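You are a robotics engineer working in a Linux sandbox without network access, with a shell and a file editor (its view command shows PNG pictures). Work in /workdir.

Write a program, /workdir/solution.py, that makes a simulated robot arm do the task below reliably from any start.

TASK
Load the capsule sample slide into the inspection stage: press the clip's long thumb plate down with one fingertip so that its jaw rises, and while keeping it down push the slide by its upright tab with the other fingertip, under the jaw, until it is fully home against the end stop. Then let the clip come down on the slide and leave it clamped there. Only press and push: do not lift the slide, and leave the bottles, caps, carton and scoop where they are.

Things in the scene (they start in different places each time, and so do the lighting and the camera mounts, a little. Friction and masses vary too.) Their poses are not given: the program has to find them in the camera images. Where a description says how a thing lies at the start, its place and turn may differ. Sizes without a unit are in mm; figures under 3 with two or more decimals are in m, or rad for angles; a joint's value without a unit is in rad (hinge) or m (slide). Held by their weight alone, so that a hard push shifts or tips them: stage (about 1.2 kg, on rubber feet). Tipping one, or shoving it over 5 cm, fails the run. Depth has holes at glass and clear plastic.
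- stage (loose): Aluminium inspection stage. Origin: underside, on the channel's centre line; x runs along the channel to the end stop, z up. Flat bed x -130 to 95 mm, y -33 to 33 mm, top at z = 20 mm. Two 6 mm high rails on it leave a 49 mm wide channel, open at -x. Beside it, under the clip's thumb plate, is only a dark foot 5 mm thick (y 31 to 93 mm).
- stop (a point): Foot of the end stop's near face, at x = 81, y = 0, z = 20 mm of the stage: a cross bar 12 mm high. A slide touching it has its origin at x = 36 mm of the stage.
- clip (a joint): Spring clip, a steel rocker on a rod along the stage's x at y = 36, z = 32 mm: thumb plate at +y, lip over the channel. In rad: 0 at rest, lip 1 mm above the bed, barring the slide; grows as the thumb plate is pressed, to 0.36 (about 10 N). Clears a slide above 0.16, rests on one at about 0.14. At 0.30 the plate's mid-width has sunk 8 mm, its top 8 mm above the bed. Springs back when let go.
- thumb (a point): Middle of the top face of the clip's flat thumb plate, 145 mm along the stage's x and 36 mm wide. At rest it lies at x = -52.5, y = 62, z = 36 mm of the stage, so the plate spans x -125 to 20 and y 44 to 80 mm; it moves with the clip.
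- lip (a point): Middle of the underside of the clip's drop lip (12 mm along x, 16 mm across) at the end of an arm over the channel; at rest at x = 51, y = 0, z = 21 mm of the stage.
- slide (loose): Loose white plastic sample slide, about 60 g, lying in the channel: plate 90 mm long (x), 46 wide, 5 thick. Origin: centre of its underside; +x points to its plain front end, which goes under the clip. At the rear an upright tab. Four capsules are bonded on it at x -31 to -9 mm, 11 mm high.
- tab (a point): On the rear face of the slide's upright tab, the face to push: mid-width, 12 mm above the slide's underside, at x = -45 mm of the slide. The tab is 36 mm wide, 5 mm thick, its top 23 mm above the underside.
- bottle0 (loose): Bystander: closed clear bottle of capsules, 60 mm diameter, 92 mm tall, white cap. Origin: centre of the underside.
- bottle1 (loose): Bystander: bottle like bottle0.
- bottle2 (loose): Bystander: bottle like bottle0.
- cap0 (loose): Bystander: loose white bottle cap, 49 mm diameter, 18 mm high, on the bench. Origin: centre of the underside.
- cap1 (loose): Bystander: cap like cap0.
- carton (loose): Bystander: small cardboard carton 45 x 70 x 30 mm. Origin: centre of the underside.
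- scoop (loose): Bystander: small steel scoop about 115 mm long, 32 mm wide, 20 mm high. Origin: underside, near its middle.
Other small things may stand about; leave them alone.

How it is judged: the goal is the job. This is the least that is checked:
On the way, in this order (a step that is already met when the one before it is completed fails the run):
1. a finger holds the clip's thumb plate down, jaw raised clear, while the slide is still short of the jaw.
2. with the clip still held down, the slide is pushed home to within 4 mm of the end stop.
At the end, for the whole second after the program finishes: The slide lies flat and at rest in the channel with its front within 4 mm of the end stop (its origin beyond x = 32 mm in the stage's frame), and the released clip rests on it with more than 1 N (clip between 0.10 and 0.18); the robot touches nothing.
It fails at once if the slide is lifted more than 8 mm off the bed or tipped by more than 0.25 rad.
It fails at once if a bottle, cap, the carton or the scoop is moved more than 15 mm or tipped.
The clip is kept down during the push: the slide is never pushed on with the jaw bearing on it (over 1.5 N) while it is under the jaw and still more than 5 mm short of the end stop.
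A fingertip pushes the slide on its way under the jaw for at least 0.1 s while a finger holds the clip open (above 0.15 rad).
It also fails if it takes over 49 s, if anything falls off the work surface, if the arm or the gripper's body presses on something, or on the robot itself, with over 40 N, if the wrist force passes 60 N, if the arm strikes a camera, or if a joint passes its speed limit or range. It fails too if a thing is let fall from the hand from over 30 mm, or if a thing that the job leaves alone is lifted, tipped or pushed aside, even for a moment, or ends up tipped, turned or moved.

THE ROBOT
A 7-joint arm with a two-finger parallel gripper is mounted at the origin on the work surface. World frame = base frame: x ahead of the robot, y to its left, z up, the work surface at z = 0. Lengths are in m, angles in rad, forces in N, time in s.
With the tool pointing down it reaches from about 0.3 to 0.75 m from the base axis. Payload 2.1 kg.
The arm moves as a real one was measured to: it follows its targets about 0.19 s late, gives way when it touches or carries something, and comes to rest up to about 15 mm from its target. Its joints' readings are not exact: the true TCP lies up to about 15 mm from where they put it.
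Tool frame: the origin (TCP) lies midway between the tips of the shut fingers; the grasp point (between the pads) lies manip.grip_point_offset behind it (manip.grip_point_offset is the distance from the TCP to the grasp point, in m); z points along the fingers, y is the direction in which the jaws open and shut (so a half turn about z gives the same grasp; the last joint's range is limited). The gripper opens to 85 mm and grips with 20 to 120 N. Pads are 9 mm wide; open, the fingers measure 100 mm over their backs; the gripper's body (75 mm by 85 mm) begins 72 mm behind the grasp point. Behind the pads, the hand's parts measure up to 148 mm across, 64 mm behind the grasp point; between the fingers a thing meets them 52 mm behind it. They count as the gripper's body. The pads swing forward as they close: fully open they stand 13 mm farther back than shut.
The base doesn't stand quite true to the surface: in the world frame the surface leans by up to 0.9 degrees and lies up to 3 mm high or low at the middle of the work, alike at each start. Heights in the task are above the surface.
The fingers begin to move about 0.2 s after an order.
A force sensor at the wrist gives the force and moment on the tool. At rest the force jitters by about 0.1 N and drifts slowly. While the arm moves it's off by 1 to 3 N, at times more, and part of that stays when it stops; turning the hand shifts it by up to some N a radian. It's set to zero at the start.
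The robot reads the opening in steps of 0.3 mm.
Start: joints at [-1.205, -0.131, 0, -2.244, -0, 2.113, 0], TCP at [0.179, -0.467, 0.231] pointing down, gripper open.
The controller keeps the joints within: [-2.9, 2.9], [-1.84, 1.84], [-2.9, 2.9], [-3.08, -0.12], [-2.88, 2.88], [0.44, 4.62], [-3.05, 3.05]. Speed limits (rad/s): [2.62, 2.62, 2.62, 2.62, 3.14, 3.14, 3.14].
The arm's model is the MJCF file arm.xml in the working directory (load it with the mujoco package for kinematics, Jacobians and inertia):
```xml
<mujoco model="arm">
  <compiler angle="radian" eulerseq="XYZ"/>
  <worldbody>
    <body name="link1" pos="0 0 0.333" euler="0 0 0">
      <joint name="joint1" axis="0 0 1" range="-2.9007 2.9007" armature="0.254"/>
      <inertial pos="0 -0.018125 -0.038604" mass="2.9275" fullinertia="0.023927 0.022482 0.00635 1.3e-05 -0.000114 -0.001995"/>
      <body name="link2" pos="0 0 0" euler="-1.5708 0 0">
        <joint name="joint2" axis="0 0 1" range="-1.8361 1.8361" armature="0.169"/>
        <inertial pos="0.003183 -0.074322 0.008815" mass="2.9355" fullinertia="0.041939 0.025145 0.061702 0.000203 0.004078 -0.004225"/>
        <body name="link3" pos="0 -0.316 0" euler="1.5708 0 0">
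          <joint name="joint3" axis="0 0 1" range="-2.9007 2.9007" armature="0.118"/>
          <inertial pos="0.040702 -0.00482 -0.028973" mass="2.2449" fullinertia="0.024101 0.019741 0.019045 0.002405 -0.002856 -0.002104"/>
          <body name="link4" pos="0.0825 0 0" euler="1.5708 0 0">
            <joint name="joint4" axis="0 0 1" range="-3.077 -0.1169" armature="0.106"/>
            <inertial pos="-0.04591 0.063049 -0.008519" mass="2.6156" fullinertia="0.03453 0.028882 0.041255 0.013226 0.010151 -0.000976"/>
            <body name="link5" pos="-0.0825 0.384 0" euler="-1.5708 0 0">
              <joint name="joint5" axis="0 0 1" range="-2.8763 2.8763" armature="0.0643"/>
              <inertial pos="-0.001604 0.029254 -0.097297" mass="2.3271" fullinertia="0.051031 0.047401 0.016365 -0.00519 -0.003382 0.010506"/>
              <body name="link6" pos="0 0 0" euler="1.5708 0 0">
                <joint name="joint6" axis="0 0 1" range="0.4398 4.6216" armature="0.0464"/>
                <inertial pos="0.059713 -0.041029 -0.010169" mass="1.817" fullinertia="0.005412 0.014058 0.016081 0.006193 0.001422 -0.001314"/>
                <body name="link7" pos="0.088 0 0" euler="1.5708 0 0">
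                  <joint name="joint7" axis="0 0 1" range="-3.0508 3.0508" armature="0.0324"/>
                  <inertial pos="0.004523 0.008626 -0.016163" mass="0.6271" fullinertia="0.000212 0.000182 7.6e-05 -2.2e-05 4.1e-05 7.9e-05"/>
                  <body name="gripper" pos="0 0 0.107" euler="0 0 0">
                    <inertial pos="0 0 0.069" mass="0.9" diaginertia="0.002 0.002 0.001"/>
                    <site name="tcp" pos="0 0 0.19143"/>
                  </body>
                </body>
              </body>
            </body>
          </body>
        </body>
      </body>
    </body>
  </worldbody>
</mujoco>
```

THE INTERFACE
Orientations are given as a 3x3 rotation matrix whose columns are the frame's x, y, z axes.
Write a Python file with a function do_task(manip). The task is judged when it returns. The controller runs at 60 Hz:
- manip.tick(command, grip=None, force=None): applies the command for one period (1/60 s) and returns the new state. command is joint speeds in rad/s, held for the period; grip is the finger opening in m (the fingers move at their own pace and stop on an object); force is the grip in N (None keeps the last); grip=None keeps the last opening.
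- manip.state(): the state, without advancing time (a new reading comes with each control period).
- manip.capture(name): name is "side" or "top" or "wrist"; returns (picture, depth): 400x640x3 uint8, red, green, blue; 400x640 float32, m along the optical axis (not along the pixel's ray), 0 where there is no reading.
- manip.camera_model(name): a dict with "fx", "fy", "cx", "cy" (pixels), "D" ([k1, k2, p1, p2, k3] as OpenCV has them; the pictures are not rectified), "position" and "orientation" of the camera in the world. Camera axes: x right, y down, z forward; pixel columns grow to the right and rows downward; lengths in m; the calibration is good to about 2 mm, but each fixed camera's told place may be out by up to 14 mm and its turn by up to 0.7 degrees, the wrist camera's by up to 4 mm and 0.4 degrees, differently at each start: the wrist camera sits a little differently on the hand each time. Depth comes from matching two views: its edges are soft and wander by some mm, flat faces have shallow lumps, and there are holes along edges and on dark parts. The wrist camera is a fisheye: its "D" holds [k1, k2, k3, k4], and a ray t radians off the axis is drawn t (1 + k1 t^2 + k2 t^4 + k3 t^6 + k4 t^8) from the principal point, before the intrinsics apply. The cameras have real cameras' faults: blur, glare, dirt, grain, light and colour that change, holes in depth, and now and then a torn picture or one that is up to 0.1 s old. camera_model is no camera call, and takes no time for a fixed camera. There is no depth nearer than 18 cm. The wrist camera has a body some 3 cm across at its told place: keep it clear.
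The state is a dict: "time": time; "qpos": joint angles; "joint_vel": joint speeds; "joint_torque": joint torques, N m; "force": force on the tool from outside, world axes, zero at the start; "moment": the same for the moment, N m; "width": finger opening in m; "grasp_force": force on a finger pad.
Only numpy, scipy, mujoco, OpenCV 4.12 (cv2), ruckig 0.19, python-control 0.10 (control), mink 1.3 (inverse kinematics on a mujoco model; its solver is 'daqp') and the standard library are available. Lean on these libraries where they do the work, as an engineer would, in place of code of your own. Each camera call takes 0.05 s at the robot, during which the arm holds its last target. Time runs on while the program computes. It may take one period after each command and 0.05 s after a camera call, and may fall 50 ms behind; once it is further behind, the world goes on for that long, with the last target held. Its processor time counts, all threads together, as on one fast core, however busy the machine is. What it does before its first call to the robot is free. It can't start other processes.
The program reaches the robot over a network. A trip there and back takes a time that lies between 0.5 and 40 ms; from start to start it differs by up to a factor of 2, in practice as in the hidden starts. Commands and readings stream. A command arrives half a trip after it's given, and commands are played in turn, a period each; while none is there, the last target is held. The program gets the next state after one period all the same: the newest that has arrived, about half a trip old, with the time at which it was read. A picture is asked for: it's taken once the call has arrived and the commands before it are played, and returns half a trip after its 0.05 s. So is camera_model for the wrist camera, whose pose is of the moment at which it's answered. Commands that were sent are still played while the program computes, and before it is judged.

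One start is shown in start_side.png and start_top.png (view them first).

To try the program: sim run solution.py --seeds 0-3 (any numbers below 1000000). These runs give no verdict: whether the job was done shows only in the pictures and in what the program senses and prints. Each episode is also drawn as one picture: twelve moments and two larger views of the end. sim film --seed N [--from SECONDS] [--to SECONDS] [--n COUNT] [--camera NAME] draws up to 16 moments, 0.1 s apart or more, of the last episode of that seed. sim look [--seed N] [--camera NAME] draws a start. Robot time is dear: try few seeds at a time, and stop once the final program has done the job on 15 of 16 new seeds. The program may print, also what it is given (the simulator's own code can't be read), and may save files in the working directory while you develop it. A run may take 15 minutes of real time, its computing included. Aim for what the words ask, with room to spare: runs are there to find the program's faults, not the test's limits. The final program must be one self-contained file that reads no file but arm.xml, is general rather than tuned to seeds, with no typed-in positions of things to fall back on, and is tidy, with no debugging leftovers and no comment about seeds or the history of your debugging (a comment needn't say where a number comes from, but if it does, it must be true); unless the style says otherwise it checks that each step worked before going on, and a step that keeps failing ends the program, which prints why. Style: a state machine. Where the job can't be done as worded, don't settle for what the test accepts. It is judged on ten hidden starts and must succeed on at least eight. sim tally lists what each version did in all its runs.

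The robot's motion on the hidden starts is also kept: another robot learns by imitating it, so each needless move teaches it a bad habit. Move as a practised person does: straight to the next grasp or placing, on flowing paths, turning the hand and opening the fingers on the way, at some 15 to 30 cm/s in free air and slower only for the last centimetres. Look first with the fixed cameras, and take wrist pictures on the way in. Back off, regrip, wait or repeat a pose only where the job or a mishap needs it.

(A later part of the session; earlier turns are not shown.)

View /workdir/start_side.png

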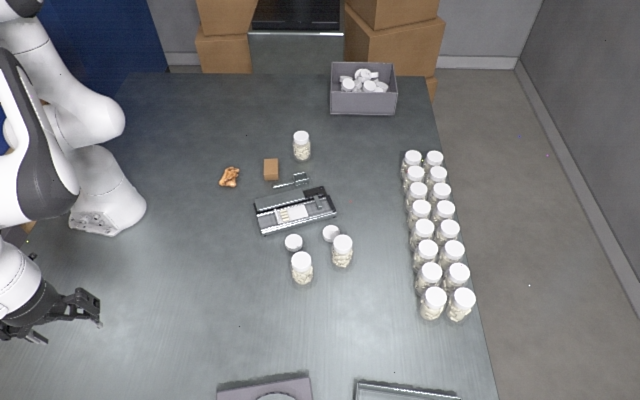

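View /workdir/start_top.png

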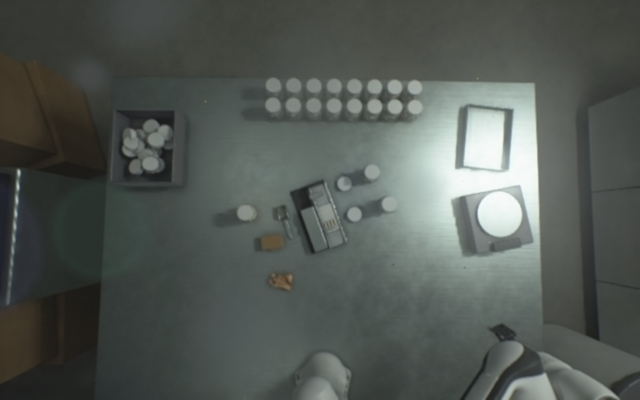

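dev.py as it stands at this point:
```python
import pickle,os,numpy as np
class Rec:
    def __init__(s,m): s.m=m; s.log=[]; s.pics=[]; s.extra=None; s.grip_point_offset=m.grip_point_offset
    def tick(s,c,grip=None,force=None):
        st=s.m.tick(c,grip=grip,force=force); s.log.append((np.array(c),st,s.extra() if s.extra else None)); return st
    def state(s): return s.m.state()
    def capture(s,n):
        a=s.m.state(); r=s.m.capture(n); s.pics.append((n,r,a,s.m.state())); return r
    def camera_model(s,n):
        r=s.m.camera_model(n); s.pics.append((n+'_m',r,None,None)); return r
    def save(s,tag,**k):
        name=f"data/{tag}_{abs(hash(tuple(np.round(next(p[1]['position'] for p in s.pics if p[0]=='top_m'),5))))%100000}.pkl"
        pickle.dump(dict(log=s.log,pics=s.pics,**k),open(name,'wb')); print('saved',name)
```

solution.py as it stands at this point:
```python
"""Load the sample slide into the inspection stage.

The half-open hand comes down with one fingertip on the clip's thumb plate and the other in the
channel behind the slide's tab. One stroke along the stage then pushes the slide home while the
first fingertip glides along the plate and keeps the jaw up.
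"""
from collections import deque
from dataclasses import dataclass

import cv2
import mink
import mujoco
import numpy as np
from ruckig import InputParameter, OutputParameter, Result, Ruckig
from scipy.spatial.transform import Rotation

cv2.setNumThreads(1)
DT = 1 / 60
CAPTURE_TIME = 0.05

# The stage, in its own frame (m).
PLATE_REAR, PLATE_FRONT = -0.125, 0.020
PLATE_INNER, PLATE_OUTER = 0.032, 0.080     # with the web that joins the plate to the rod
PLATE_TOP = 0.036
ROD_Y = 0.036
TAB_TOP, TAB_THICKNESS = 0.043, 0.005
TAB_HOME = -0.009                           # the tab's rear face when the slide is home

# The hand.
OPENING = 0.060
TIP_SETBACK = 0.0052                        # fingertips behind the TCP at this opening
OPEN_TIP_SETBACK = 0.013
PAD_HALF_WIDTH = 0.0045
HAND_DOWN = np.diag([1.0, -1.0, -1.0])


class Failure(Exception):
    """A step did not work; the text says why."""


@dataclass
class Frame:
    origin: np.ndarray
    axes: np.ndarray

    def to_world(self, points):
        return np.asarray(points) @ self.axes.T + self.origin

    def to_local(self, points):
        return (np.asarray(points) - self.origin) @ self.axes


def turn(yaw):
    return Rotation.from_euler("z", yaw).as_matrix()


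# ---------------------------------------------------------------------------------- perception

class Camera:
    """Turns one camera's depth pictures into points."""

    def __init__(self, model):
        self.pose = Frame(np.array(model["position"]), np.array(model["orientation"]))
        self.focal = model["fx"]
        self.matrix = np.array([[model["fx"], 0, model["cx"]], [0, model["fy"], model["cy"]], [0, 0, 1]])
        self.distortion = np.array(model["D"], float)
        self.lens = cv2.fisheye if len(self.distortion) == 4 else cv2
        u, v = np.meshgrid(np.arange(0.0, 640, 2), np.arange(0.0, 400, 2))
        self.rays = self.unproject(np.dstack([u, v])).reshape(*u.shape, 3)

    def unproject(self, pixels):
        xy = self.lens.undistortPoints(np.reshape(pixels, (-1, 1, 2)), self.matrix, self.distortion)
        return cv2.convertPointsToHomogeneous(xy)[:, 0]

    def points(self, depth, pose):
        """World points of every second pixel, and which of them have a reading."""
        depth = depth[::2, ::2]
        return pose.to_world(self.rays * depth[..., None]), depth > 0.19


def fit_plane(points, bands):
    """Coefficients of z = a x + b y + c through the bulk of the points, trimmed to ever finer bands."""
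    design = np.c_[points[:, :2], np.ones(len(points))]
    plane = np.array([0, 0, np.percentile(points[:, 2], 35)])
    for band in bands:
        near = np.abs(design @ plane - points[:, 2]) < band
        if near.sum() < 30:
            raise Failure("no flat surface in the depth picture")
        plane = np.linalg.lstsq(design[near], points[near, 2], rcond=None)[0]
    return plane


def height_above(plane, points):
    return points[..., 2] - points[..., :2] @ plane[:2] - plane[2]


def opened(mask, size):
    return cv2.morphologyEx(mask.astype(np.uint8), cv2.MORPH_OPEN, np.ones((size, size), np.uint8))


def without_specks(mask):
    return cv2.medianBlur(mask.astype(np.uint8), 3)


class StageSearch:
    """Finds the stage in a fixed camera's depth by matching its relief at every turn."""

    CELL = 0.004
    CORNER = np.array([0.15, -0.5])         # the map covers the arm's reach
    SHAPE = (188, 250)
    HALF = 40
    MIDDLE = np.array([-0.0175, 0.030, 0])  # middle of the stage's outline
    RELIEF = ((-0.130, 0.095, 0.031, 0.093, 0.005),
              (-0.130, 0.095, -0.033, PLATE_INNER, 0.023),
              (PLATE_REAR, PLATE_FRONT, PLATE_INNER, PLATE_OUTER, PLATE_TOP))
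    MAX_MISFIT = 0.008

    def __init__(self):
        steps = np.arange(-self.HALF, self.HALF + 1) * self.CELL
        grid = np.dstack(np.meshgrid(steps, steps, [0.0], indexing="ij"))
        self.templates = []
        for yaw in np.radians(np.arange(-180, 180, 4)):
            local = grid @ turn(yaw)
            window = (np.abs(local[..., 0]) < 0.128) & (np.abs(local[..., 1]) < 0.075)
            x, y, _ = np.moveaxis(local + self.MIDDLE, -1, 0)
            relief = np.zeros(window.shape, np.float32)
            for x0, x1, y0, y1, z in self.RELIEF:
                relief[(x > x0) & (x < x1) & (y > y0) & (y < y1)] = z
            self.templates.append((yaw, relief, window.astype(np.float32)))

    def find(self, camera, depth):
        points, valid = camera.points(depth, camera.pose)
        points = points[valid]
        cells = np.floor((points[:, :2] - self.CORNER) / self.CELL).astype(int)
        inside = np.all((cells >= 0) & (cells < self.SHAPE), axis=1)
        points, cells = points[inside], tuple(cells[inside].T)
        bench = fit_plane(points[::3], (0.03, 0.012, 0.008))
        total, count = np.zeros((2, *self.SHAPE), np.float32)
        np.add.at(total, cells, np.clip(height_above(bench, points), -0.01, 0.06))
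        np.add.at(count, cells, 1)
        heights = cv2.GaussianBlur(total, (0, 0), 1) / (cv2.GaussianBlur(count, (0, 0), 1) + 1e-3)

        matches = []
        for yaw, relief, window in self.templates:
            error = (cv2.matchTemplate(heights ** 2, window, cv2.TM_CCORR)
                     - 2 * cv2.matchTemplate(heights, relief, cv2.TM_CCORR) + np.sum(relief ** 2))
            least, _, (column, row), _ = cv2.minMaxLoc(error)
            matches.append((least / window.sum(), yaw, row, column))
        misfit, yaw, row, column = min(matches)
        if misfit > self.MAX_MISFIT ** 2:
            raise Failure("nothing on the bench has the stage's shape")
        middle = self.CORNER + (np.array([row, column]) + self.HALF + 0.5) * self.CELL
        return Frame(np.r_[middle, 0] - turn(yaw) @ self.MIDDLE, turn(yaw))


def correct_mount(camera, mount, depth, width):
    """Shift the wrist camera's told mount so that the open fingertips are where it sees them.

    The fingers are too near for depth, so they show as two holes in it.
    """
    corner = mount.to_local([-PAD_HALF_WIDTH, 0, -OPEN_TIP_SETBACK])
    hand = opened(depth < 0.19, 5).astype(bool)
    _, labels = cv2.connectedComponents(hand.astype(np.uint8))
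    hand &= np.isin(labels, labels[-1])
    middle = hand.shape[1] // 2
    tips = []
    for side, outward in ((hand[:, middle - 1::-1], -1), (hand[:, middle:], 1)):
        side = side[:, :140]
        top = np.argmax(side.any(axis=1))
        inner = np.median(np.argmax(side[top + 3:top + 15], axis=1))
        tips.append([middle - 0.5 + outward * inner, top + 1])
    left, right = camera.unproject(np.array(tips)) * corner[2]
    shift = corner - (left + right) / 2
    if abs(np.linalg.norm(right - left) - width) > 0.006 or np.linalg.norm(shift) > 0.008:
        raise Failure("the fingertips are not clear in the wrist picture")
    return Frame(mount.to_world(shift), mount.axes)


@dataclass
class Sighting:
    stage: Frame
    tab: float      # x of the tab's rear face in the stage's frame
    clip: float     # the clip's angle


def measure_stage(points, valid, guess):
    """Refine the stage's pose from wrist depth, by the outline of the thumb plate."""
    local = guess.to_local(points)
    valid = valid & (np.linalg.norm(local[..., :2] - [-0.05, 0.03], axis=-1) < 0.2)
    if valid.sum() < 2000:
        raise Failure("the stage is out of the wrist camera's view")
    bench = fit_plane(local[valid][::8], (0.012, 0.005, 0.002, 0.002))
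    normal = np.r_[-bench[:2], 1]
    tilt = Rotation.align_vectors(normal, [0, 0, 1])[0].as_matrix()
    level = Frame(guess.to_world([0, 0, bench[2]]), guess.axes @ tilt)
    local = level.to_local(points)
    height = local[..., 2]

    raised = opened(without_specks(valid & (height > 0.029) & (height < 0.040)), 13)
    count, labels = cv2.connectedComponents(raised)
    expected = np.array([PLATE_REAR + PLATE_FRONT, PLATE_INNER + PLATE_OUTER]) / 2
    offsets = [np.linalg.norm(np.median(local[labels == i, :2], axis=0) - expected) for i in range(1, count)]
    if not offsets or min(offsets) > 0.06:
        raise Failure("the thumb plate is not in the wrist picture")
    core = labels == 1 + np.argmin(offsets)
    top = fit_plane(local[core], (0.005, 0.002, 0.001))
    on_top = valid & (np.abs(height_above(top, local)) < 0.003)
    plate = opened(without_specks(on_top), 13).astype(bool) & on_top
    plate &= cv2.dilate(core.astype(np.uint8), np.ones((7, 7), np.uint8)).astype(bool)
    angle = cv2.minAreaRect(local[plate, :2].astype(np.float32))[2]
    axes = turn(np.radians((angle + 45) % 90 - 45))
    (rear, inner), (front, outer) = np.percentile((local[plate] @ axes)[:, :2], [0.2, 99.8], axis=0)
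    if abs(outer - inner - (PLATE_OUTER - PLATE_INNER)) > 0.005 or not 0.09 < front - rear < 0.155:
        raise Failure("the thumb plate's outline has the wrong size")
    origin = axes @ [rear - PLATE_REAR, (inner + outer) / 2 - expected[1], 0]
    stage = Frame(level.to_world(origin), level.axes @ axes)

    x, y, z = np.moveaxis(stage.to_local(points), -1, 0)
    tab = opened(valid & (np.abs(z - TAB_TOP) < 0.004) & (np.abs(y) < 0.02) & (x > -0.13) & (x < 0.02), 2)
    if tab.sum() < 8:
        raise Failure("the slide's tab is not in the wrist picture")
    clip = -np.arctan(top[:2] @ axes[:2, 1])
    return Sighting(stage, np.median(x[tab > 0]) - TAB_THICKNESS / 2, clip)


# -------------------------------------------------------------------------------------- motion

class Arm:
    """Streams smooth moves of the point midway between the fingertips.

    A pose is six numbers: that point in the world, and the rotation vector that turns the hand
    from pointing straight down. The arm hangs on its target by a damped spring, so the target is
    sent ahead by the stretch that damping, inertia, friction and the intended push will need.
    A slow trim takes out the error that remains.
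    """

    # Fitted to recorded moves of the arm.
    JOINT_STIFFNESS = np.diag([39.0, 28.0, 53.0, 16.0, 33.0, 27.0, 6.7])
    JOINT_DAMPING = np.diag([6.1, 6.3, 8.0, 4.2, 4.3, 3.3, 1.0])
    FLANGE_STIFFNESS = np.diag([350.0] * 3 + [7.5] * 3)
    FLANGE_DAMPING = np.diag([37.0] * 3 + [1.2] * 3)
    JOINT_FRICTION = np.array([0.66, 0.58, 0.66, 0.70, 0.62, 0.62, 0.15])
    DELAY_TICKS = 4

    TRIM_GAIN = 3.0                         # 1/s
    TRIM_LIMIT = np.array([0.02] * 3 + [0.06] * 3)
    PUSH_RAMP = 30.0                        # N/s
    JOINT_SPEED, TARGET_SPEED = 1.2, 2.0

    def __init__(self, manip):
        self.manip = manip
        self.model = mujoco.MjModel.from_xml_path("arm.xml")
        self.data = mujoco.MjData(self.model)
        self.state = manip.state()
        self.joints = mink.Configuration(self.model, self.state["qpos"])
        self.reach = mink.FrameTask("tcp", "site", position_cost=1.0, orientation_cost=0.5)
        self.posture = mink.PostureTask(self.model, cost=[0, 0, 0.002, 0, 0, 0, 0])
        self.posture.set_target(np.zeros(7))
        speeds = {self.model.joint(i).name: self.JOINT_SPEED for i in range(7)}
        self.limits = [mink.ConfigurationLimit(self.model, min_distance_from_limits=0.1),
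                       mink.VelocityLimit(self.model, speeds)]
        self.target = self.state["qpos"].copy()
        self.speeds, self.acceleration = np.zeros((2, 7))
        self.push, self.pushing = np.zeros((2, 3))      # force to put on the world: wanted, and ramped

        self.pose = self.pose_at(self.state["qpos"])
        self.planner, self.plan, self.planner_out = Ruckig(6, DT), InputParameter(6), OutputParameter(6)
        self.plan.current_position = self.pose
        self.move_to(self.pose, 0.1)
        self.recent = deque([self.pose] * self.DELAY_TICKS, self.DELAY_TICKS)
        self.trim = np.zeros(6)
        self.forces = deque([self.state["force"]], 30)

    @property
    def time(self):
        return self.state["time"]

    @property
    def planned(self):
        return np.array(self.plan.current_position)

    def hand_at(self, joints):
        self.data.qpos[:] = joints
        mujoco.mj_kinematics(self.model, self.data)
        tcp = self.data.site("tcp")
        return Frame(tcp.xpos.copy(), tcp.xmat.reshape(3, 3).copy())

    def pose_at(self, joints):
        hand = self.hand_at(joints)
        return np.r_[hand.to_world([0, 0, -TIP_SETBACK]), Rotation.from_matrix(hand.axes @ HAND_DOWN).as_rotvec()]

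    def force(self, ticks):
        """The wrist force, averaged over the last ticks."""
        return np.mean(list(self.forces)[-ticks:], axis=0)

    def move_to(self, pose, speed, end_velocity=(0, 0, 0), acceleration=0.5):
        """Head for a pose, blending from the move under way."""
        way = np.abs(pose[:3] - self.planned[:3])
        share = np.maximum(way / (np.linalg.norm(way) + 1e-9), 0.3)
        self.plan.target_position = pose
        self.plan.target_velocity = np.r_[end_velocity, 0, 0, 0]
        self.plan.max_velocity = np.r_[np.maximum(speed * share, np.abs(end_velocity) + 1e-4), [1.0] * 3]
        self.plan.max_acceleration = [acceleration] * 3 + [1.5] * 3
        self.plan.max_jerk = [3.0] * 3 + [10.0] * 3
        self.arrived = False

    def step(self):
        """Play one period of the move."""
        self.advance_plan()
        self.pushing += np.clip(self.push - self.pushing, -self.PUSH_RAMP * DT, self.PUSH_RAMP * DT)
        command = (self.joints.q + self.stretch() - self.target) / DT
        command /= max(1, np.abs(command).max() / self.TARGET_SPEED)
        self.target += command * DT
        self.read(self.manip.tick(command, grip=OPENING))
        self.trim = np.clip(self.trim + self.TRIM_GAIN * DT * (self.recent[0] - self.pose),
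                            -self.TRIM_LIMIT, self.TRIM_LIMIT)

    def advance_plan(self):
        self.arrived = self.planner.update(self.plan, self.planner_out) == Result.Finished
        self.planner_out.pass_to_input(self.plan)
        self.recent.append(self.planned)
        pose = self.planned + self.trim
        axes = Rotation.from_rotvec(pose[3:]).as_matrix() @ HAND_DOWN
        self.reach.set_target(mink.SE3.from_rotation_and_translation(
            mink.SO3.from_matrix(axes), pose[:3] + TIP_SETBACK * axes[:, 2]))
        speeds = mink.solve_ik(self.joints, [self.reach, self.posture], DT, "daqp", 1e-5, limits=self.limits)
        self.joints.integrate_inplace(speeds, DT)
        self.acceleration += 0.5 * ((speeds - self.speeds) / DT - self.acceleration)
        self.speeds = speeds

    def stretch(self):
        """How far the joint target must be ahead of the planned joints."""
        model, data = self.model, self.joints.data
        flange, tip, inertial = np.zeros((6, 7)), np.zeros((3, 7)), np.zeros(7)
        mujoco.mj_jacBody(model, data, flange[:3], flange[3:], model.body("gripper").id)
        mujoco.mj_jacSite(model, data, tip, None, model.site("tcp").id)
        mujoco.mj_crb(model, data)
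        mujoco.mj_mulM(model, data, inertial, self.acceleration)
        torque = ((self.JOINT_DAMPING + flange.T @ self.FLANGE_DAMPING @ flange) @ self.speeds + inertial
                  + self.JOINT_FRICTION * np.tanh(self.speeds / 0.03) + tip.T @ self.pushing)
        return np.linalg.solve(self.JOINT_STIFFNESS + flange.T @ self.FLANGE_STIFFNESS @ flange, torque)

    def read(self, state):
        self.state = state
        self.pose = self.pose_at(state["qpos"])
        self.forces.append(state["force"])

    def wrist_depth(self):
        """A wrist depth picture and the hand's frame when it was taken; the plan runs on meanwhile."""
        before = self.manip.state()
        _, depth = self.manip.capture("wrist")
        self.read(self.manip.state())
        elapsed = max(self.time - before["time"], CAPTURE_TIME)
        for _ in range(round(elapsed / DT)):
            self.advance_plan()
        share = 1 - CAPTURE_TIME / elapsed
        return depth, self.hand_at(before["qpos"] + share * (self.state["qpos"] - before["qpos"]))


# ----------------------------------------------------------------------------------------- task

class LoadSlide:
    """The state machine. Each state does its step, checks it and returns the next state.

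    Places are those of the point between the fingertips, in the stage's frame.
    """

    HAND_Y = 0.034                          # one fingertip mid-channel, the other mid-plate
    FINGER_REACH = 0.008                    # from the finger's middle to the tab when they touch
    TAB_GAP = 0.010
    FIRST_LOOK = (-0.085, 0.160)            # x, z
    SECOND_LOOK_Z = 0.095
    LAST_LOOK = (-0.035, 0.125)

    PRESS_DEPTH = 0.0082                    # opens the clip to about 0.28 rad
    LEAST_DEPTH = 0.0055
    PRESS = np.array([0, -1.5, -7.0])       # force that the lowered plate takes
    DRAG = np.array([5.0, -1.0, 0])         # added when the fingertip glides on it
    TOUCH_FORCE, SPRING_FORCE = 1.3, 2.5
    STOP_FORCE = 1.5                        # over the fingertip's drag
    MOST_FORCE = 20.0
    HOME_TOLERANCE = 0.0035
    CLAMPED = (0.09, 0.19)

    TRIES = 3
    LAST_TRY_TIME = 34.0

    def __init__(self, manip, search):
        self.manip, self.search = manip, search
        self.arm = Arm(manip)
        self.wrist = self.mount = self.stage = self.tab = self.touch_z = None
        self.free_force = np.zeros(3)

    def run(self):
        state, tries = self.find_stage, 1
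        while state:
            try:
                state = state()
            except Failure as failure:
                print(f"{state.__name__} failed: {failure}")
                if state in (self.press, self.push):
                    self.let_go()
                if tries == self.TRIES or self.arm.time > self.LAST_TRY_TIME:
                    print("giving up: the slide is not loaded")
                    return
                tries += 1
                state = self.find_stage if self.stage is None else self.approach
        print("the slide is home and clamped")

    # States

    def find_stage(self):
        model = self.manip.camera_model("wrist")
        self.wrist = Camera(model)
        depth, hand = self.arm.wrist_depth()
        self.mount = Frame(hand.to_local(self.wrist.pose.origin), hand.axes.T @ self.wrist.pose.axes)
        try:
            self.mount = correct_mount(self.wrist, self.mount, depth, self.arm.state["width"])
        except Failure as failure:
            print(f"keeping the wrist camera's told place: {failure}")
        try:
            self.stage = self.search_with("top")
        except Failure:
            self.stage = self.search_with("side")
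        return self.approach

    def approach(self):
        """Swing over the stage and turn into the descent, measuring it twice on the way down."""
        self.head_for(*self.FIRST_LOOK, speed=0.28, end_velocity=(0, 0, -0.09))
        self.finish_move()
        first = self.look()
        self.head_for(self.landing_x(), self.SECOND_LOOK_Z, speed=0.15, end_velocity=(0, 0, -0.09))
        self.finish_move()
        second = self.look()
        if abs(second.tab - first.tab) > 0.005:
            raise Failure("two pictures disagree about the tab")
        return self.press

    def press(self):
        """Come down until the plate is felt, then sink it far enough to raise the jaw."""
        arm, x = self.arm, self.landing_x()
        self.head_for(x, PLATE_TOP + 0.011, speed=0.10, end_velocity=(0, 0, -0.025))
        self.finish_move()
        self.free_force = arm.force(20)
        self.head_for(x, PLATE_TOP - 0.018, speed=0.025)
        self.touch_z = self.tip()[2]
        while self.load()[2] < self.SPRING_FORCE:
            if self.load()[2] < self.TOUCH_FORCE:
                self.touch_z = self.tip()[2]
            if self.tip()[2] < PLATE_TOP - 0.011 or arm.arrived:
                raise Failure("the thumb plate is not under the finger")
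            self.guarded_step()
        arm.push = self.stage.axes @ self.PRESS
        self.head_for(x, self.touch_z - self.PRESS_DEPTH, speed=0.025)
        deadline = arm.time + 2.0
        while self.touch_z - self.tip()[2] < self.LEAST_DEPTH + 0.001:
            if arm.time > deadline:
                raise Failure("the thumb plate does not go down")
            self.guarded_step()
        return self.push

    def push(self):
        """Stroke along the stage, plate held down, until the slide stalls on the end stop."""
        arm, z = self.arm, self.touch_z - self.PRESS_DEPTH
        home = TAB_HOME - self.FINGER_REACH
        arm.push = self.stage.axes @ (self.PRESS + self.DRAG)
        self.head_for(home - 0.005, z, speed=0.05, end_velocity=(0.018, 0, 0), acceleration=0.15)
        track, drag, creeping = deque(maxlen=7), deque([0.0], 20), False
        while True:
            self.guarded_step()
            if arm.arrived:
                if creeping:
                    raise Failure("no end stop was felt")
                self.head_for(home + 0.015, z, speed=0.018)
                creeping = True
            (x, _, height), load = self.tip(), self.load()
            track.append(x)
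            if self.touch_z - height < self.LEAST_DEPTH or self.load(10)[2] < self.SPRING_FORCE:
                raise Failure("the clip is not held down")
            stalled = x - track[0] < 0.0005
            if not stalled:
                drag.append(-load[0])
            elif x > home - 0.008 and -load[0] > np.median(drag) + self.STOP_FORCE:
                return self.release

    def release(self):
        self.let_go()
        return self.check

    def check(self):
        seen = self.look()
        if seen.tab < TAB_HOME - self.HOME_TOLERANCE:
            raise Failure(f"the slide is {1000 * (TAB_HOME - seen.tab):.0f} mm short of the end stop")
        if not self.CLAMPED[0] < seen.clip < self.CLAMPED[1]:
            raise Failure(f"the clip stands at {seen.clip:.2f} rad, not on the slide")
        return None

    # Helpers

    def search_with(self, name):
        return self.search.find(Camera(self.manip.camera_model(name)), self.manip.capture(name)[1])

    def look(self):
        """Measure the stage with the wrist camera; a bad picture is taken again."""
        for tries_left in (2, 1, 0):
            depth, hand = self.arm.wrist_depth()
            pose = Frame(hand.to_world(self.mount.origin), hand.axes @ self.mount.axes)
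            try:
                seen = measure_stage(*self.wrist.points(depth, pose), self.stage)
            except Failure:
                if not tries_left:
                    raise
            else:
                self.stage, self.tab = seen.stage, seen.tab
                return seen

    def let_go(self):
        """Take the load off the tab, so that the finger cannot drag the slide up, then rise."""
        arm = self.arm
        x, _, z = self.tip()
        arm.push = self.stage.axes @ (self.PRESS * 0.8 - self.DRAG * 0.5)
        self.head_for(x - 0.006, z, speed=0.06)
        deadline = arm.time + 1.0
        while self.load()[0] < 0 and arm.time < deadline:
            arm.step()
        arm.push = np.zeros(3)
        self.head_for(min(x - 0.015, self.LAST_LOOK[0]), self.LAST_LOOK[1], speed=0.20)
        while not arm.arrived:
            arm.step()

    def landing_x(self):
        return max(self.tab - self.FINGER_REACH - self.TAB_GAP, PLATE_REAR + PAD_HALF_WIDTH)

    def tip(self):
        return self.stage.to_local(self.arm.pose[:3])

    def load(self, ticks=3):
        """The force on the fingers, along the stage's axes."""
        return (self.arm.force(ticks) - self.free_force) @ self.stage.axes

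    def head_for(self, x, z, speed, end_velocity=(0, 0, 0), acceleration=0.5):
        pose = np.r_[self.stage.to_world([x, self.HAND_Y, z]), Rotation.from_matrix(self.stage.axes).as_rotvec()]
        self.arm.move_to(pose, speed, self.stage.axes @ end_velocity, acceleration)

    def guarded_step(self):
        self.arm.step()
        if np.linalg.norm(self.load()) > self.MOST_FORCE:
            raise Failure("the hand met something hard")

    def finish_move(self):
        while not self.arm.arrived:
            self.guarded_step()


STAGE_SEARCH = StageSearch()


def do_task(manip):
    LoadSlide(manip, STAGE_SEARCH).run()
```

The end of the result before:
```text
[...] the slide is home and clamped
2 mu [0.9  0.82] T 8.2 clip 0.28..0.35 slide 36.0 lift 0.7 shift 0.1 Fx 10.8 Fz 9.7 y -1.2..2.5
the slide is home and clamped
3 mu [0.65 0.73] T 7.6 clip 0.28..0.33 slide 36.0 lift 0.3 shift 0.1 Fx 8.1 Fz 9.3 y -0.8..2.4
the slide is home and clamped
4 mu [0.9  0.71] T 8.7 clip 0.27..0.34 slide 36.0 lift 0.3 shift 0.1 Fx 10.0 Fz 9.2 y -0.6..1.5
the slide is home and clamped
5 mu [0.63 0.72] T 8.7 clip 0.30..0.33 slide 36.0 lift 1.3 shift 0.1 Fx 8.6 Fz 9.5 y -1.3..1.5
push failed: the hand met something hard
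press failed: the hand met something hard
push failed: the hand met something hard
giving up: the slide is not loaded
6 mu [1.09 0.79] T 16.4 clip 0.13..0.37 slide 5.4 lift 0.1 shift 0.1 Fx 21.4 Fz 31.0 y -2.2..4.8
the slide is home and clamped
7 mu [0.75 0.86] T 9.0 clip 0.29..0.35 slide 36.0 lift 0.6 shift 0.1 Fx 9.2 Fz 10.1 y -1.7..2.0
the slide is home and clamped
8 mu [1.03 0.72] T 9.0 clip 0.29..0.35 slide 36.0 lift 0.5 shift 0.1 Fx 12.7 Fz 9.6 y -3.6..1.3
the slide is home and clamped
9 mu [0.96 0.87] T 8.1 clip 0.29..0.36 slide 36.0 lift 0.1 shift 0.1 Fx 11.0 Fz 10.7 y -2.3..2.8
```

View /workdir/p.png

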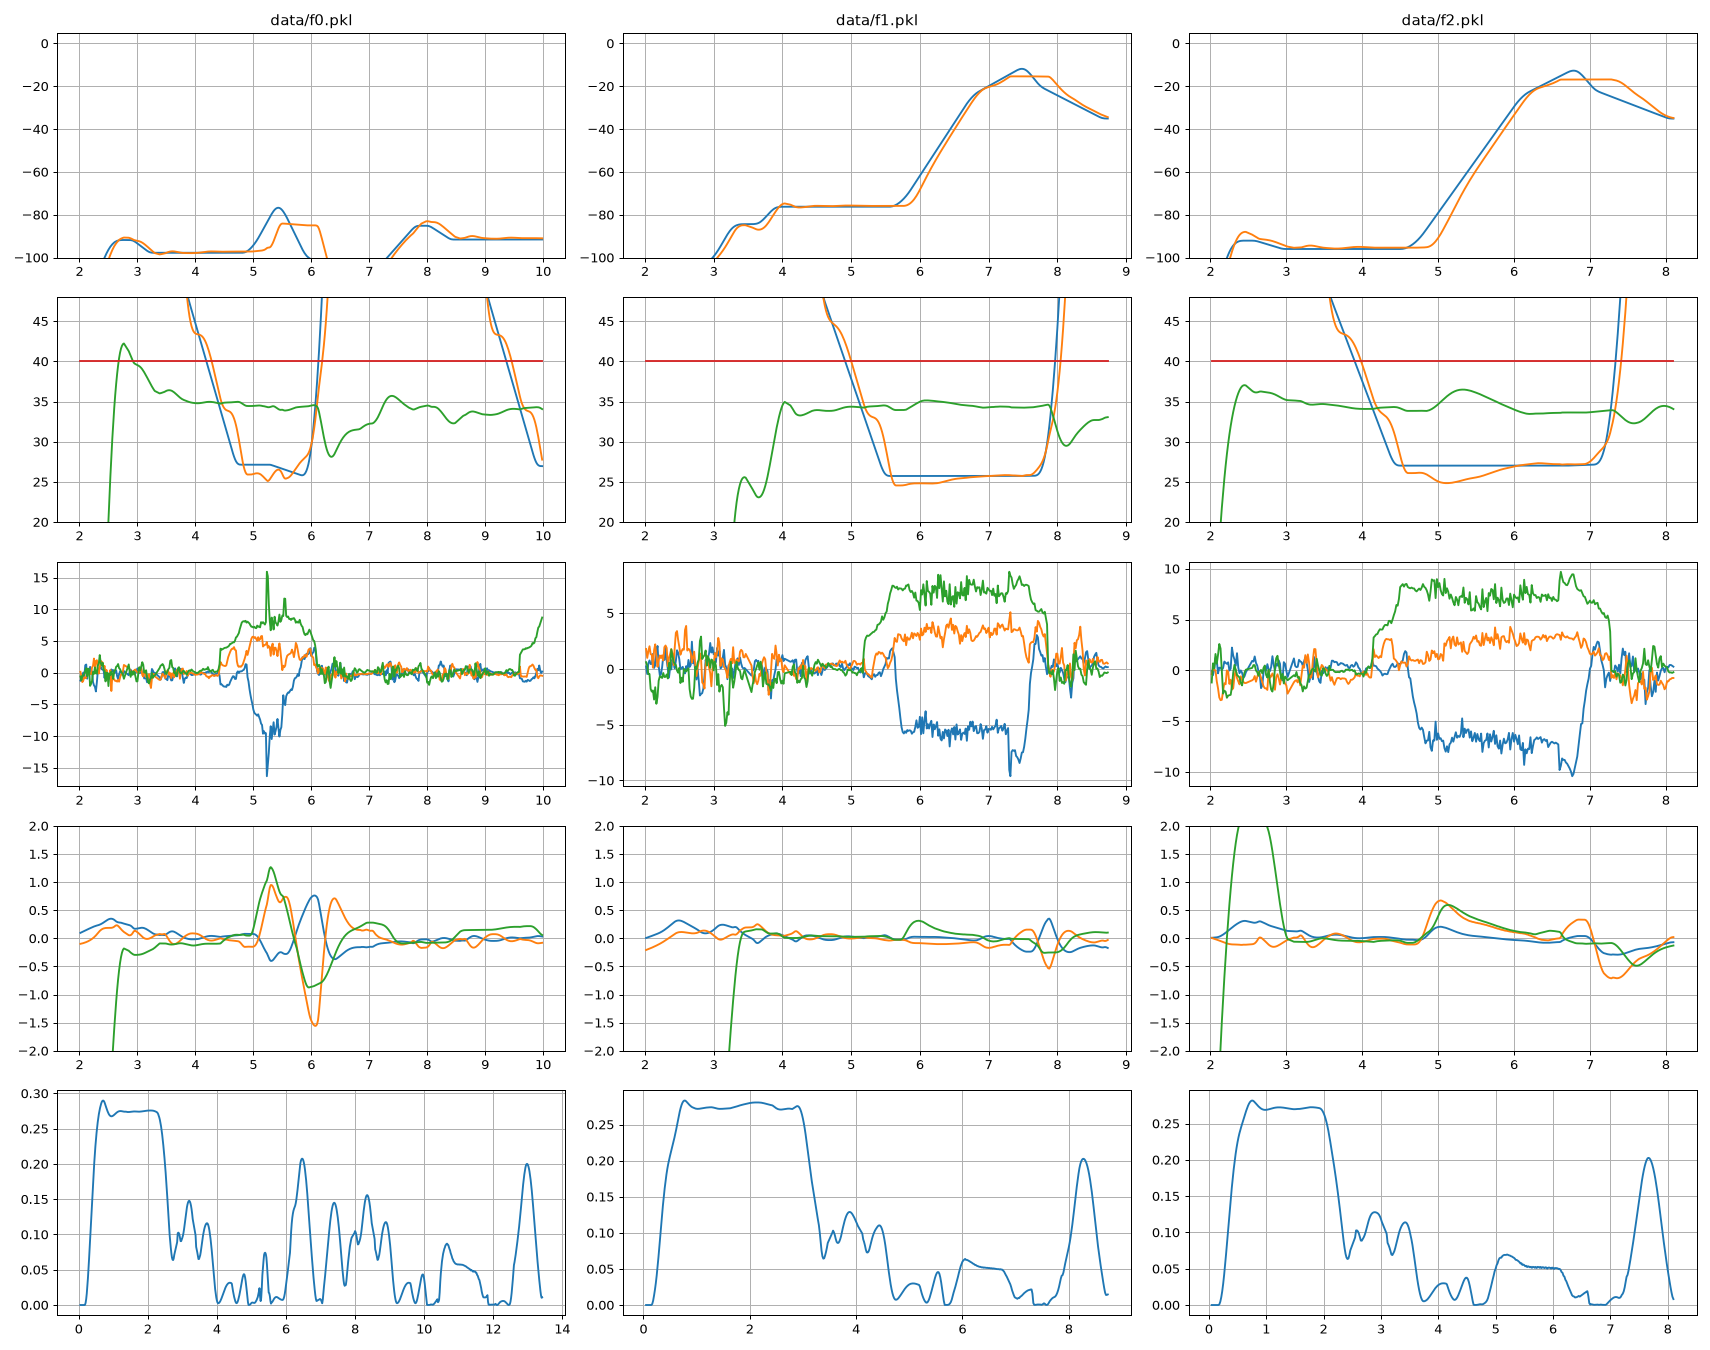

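```bash
cd /workdir; python - <<'E'
s=open('task_part.py').read()
def rep(a,b):
    global s
    assert a in s,a
    s=s.replace(a,b)
rep('''    PRESS_DEPTH = 0.0082                    # opens the clip to about 0.28 rad
    LEAST_DEPTH = 0.0055
    PRESS = np.array([0, -1.5, -7.0]) ''','''    LEVER = HAND_Y + OPENING / 2 - ROD_Y    # from the clip's rod to the pressing fingertip
    CLIP_OPEN, CLIP_LEAST = 0.28, 0.19      # rad
    PRESS = np.array([0, -1.5, -6.0]) ''')
rep("self.tab = self.touch_z = None","self.tab = self.clip = self.touch_z = None")
rep("self.stage, self.tab = seen.stage, seen.tab","self.stage, self.tab, self.clip = seen.stage, seen.tab, seen.clip")
rep("self.head_for(x, self.touch_z - self.PRESS_DEPTH,","self.head_for(x, self.height_for(self.CLIP_OPEN),")
rep("while self.touch_z - self.tip()[2] < self.LEAST_DEPTH + 0.001:","while self.tip()[2] > self.height_for(self.CLIP_LEAST) - 0.001:")
rep("arm, z = self.arm, self.touch_z - self.PRESS_DEPTH","arm, z = self.arm, self.height_for(self.CLIP_OPEN)")
rep("if self.touch_z - height < self.LEAST_DEPTH or","if height > self.height_for(self.CLIP_LEAST) or")
rep('''    def tip(self):''','''    def height_for(self, angle):
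        """The fingertip height that holds the clip at this angle."""
        return self.touch_z - self.LEVER * (angle - max(self.clip, 0))

    def tip(self):''')
rep("speed=0.10, end_velocity=(0, 0, -0.025))","speed=0.09, end_velocity=(0, 0, -0.025), acceleration=0.15)")
rep("(self.PRESS * 0.8 - self.DRAG * 0.5)","(self.PRESS * 0.8 - self.DRAG)")
rep("while self.load()[0] < 0 and arm.time < deadline:","while self.tip()[0] > x - 0.0005 and arm.time < deadline:")
open('task_part.py','w').write(s)
E
cat head.py arm_part.py task_part.py > solution.py; OMP_NUM_THREADS=1 python fake.py 10 | grep -v clamped
cat > rec.py <<'E'
import sys; sys.path.insert(0,'/workdir')
import solution as S, numpy as np
from dev import Rec
class T(S.LoadSlide):
    def look(s):
        r=super().look(); print('look t=%.2f'%s.arm.time,(r.stage.origin*1e3).round(1),'yaw %.1f tab %.1f clip %.3f'%(np.degrees(np.arctan2(r.stage.axes[1,0],r.stage.axes[0,0])),r.tab*1e3,r.clip)); s.hist.append(r.stage); return r
    def release(s):
        print('touch %.1f stall'%(s.touch_z*1e3),(s.tip()*1e3).round(1),s.load().round(1)); s.st=s.stage; return super().release()
def do_task(m):
    m=Rec(m); t=T(m,S.STAGE_SEARCH); t.hist=[]; t.st=None; a=t.arm; m.extra=lambda:(a.planned,a.pose,a.trim.copy())
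    try: t.run()
    finally:
        st=t.st or t.stage; print('mount',(t.mount.origin*1e3-[-67.5,-1.96,-171.6]).round(1)); m.save('r',st=(st.origin,st.axes),F0=t.free_force)
E
sim run rec.py --seeds 0-2
```

```text
seed 0: ran (9.26 s, 0.07 s of it while the program computed)
  peaks (forces smoothed over 0.04 s; joint_speed as a share of its limit): {'wrist_N': 10.7, 'joint_speed': 0.24}
  printed:
    look t=2.86 [ 617.8 -113.3    8.7] yaw -21.1 tab -60.0 clip -0.007
    look t=3.39 [ 616.4 -112.6    8.8] yaw -21.7 tab -59.3 clip -0.007
    touch 36.5 stall [-16.5  33.7  28.2] [-7.2  1.8  8. ]
    look t=7.96 [ 616.4 -114.     9.2] yaw -22.0 tab -10.2 clip 0.124
    the slide is home and clamped
    mount [-3.2  1.1  0.8]
    saved data/r_39690.pkl
seed 1: ran (10.52 s, 0.06 s of it while the program computed)
  peaks (forces smoothed over 0.04 s; joint_speed as a share of its limit): {'wrist_N': 10.58, 'joint_speed': 0.28}
  printed:
    look t=3.58 [623.3 175.5  10.5] yaw 20.9 tab -76.3 clip -0.004
    look t=4.30 [622.9 174.7  10.3] yaw 20.7 tab -76.2 clip -0.004
    touch 36.1 stall [-16.8  33.6  28.1] [-6.9  1.9  8.5]
    look t=9.22 [623.5 174.4  10.8] yaw 20.7 tab -10.4 clip 0.124
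    the slide is home and clamped
    mount [-2.8 -2.9  0.7]
    saved data/r_69856.pkl
seed 2: ran (9.58 s, 0.06 s of it while the program computed)
  peaks (forces smoothed over 0.04 s; joint_speed as a share of its limit): {'wrist_N': 11.02, 'joint_speed': 0.26}
  printed:
    look t=3.07 [570.8 -15.5   6.9] yaw -18.2 tab -66.6 clip -0.004
    look t=3.62 [569.8 -15.8   7.9] yaw -18.5 tab -66.2 clip -0.005
    touch 37.1 stall [-17.2  33.5  29. ] [-7.4  0.9  8.7]
    look t=8.28 [570.7 -16.3   7.7] yaw -18.4 tab -10.6 clip 0.123
    the slide is home and clamped
    mount [-2.8  0.8  0.7]
    saved data/r_20450.pkl
seed 0 drawn, picture: /workdir/pics/film_9_0.png
seed 1 drawn, picture: /workdir/pics/film_9_1.png
seed 2 drawn, picture: /workdir/pics/film_9_2.png
3 run
Traceback (most recent call last):
  File "/workdir/fake.py", line 52, in <module>
    for s in range(int(sys.argv[1])): one(s,s<3)
                                      ~~~^^^^^^^
  File "/workdir/fake.py", line 45, in one
    m=Fake(seed); t=T(m,None); a=t.arm; m.extra=lambda:(a.planned,a.pose,a.trim.copy()); t.run()
                                                                                         ~~~~~^^
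  File "/workdir/solution.py", line 398, in run
    state = state()
  File "/workdir/solution.py", line 454, in press
    self.head_for(x, self.height_for(self.CLIP_OPEN), speed=0.025)
                     ~~~~~~~~~~~~~~~^^^^^^^^^^^^^^^^
  File "/workdir/solution.py", line 536, in height_for
    return self.touch_z - self.LEVER * (angle - max(self.clip, 0))
                                                ~~~^^^^^^^^^^^^^^
TypeError: '>' not supported between instances of 'int' and 'NoneType'
```

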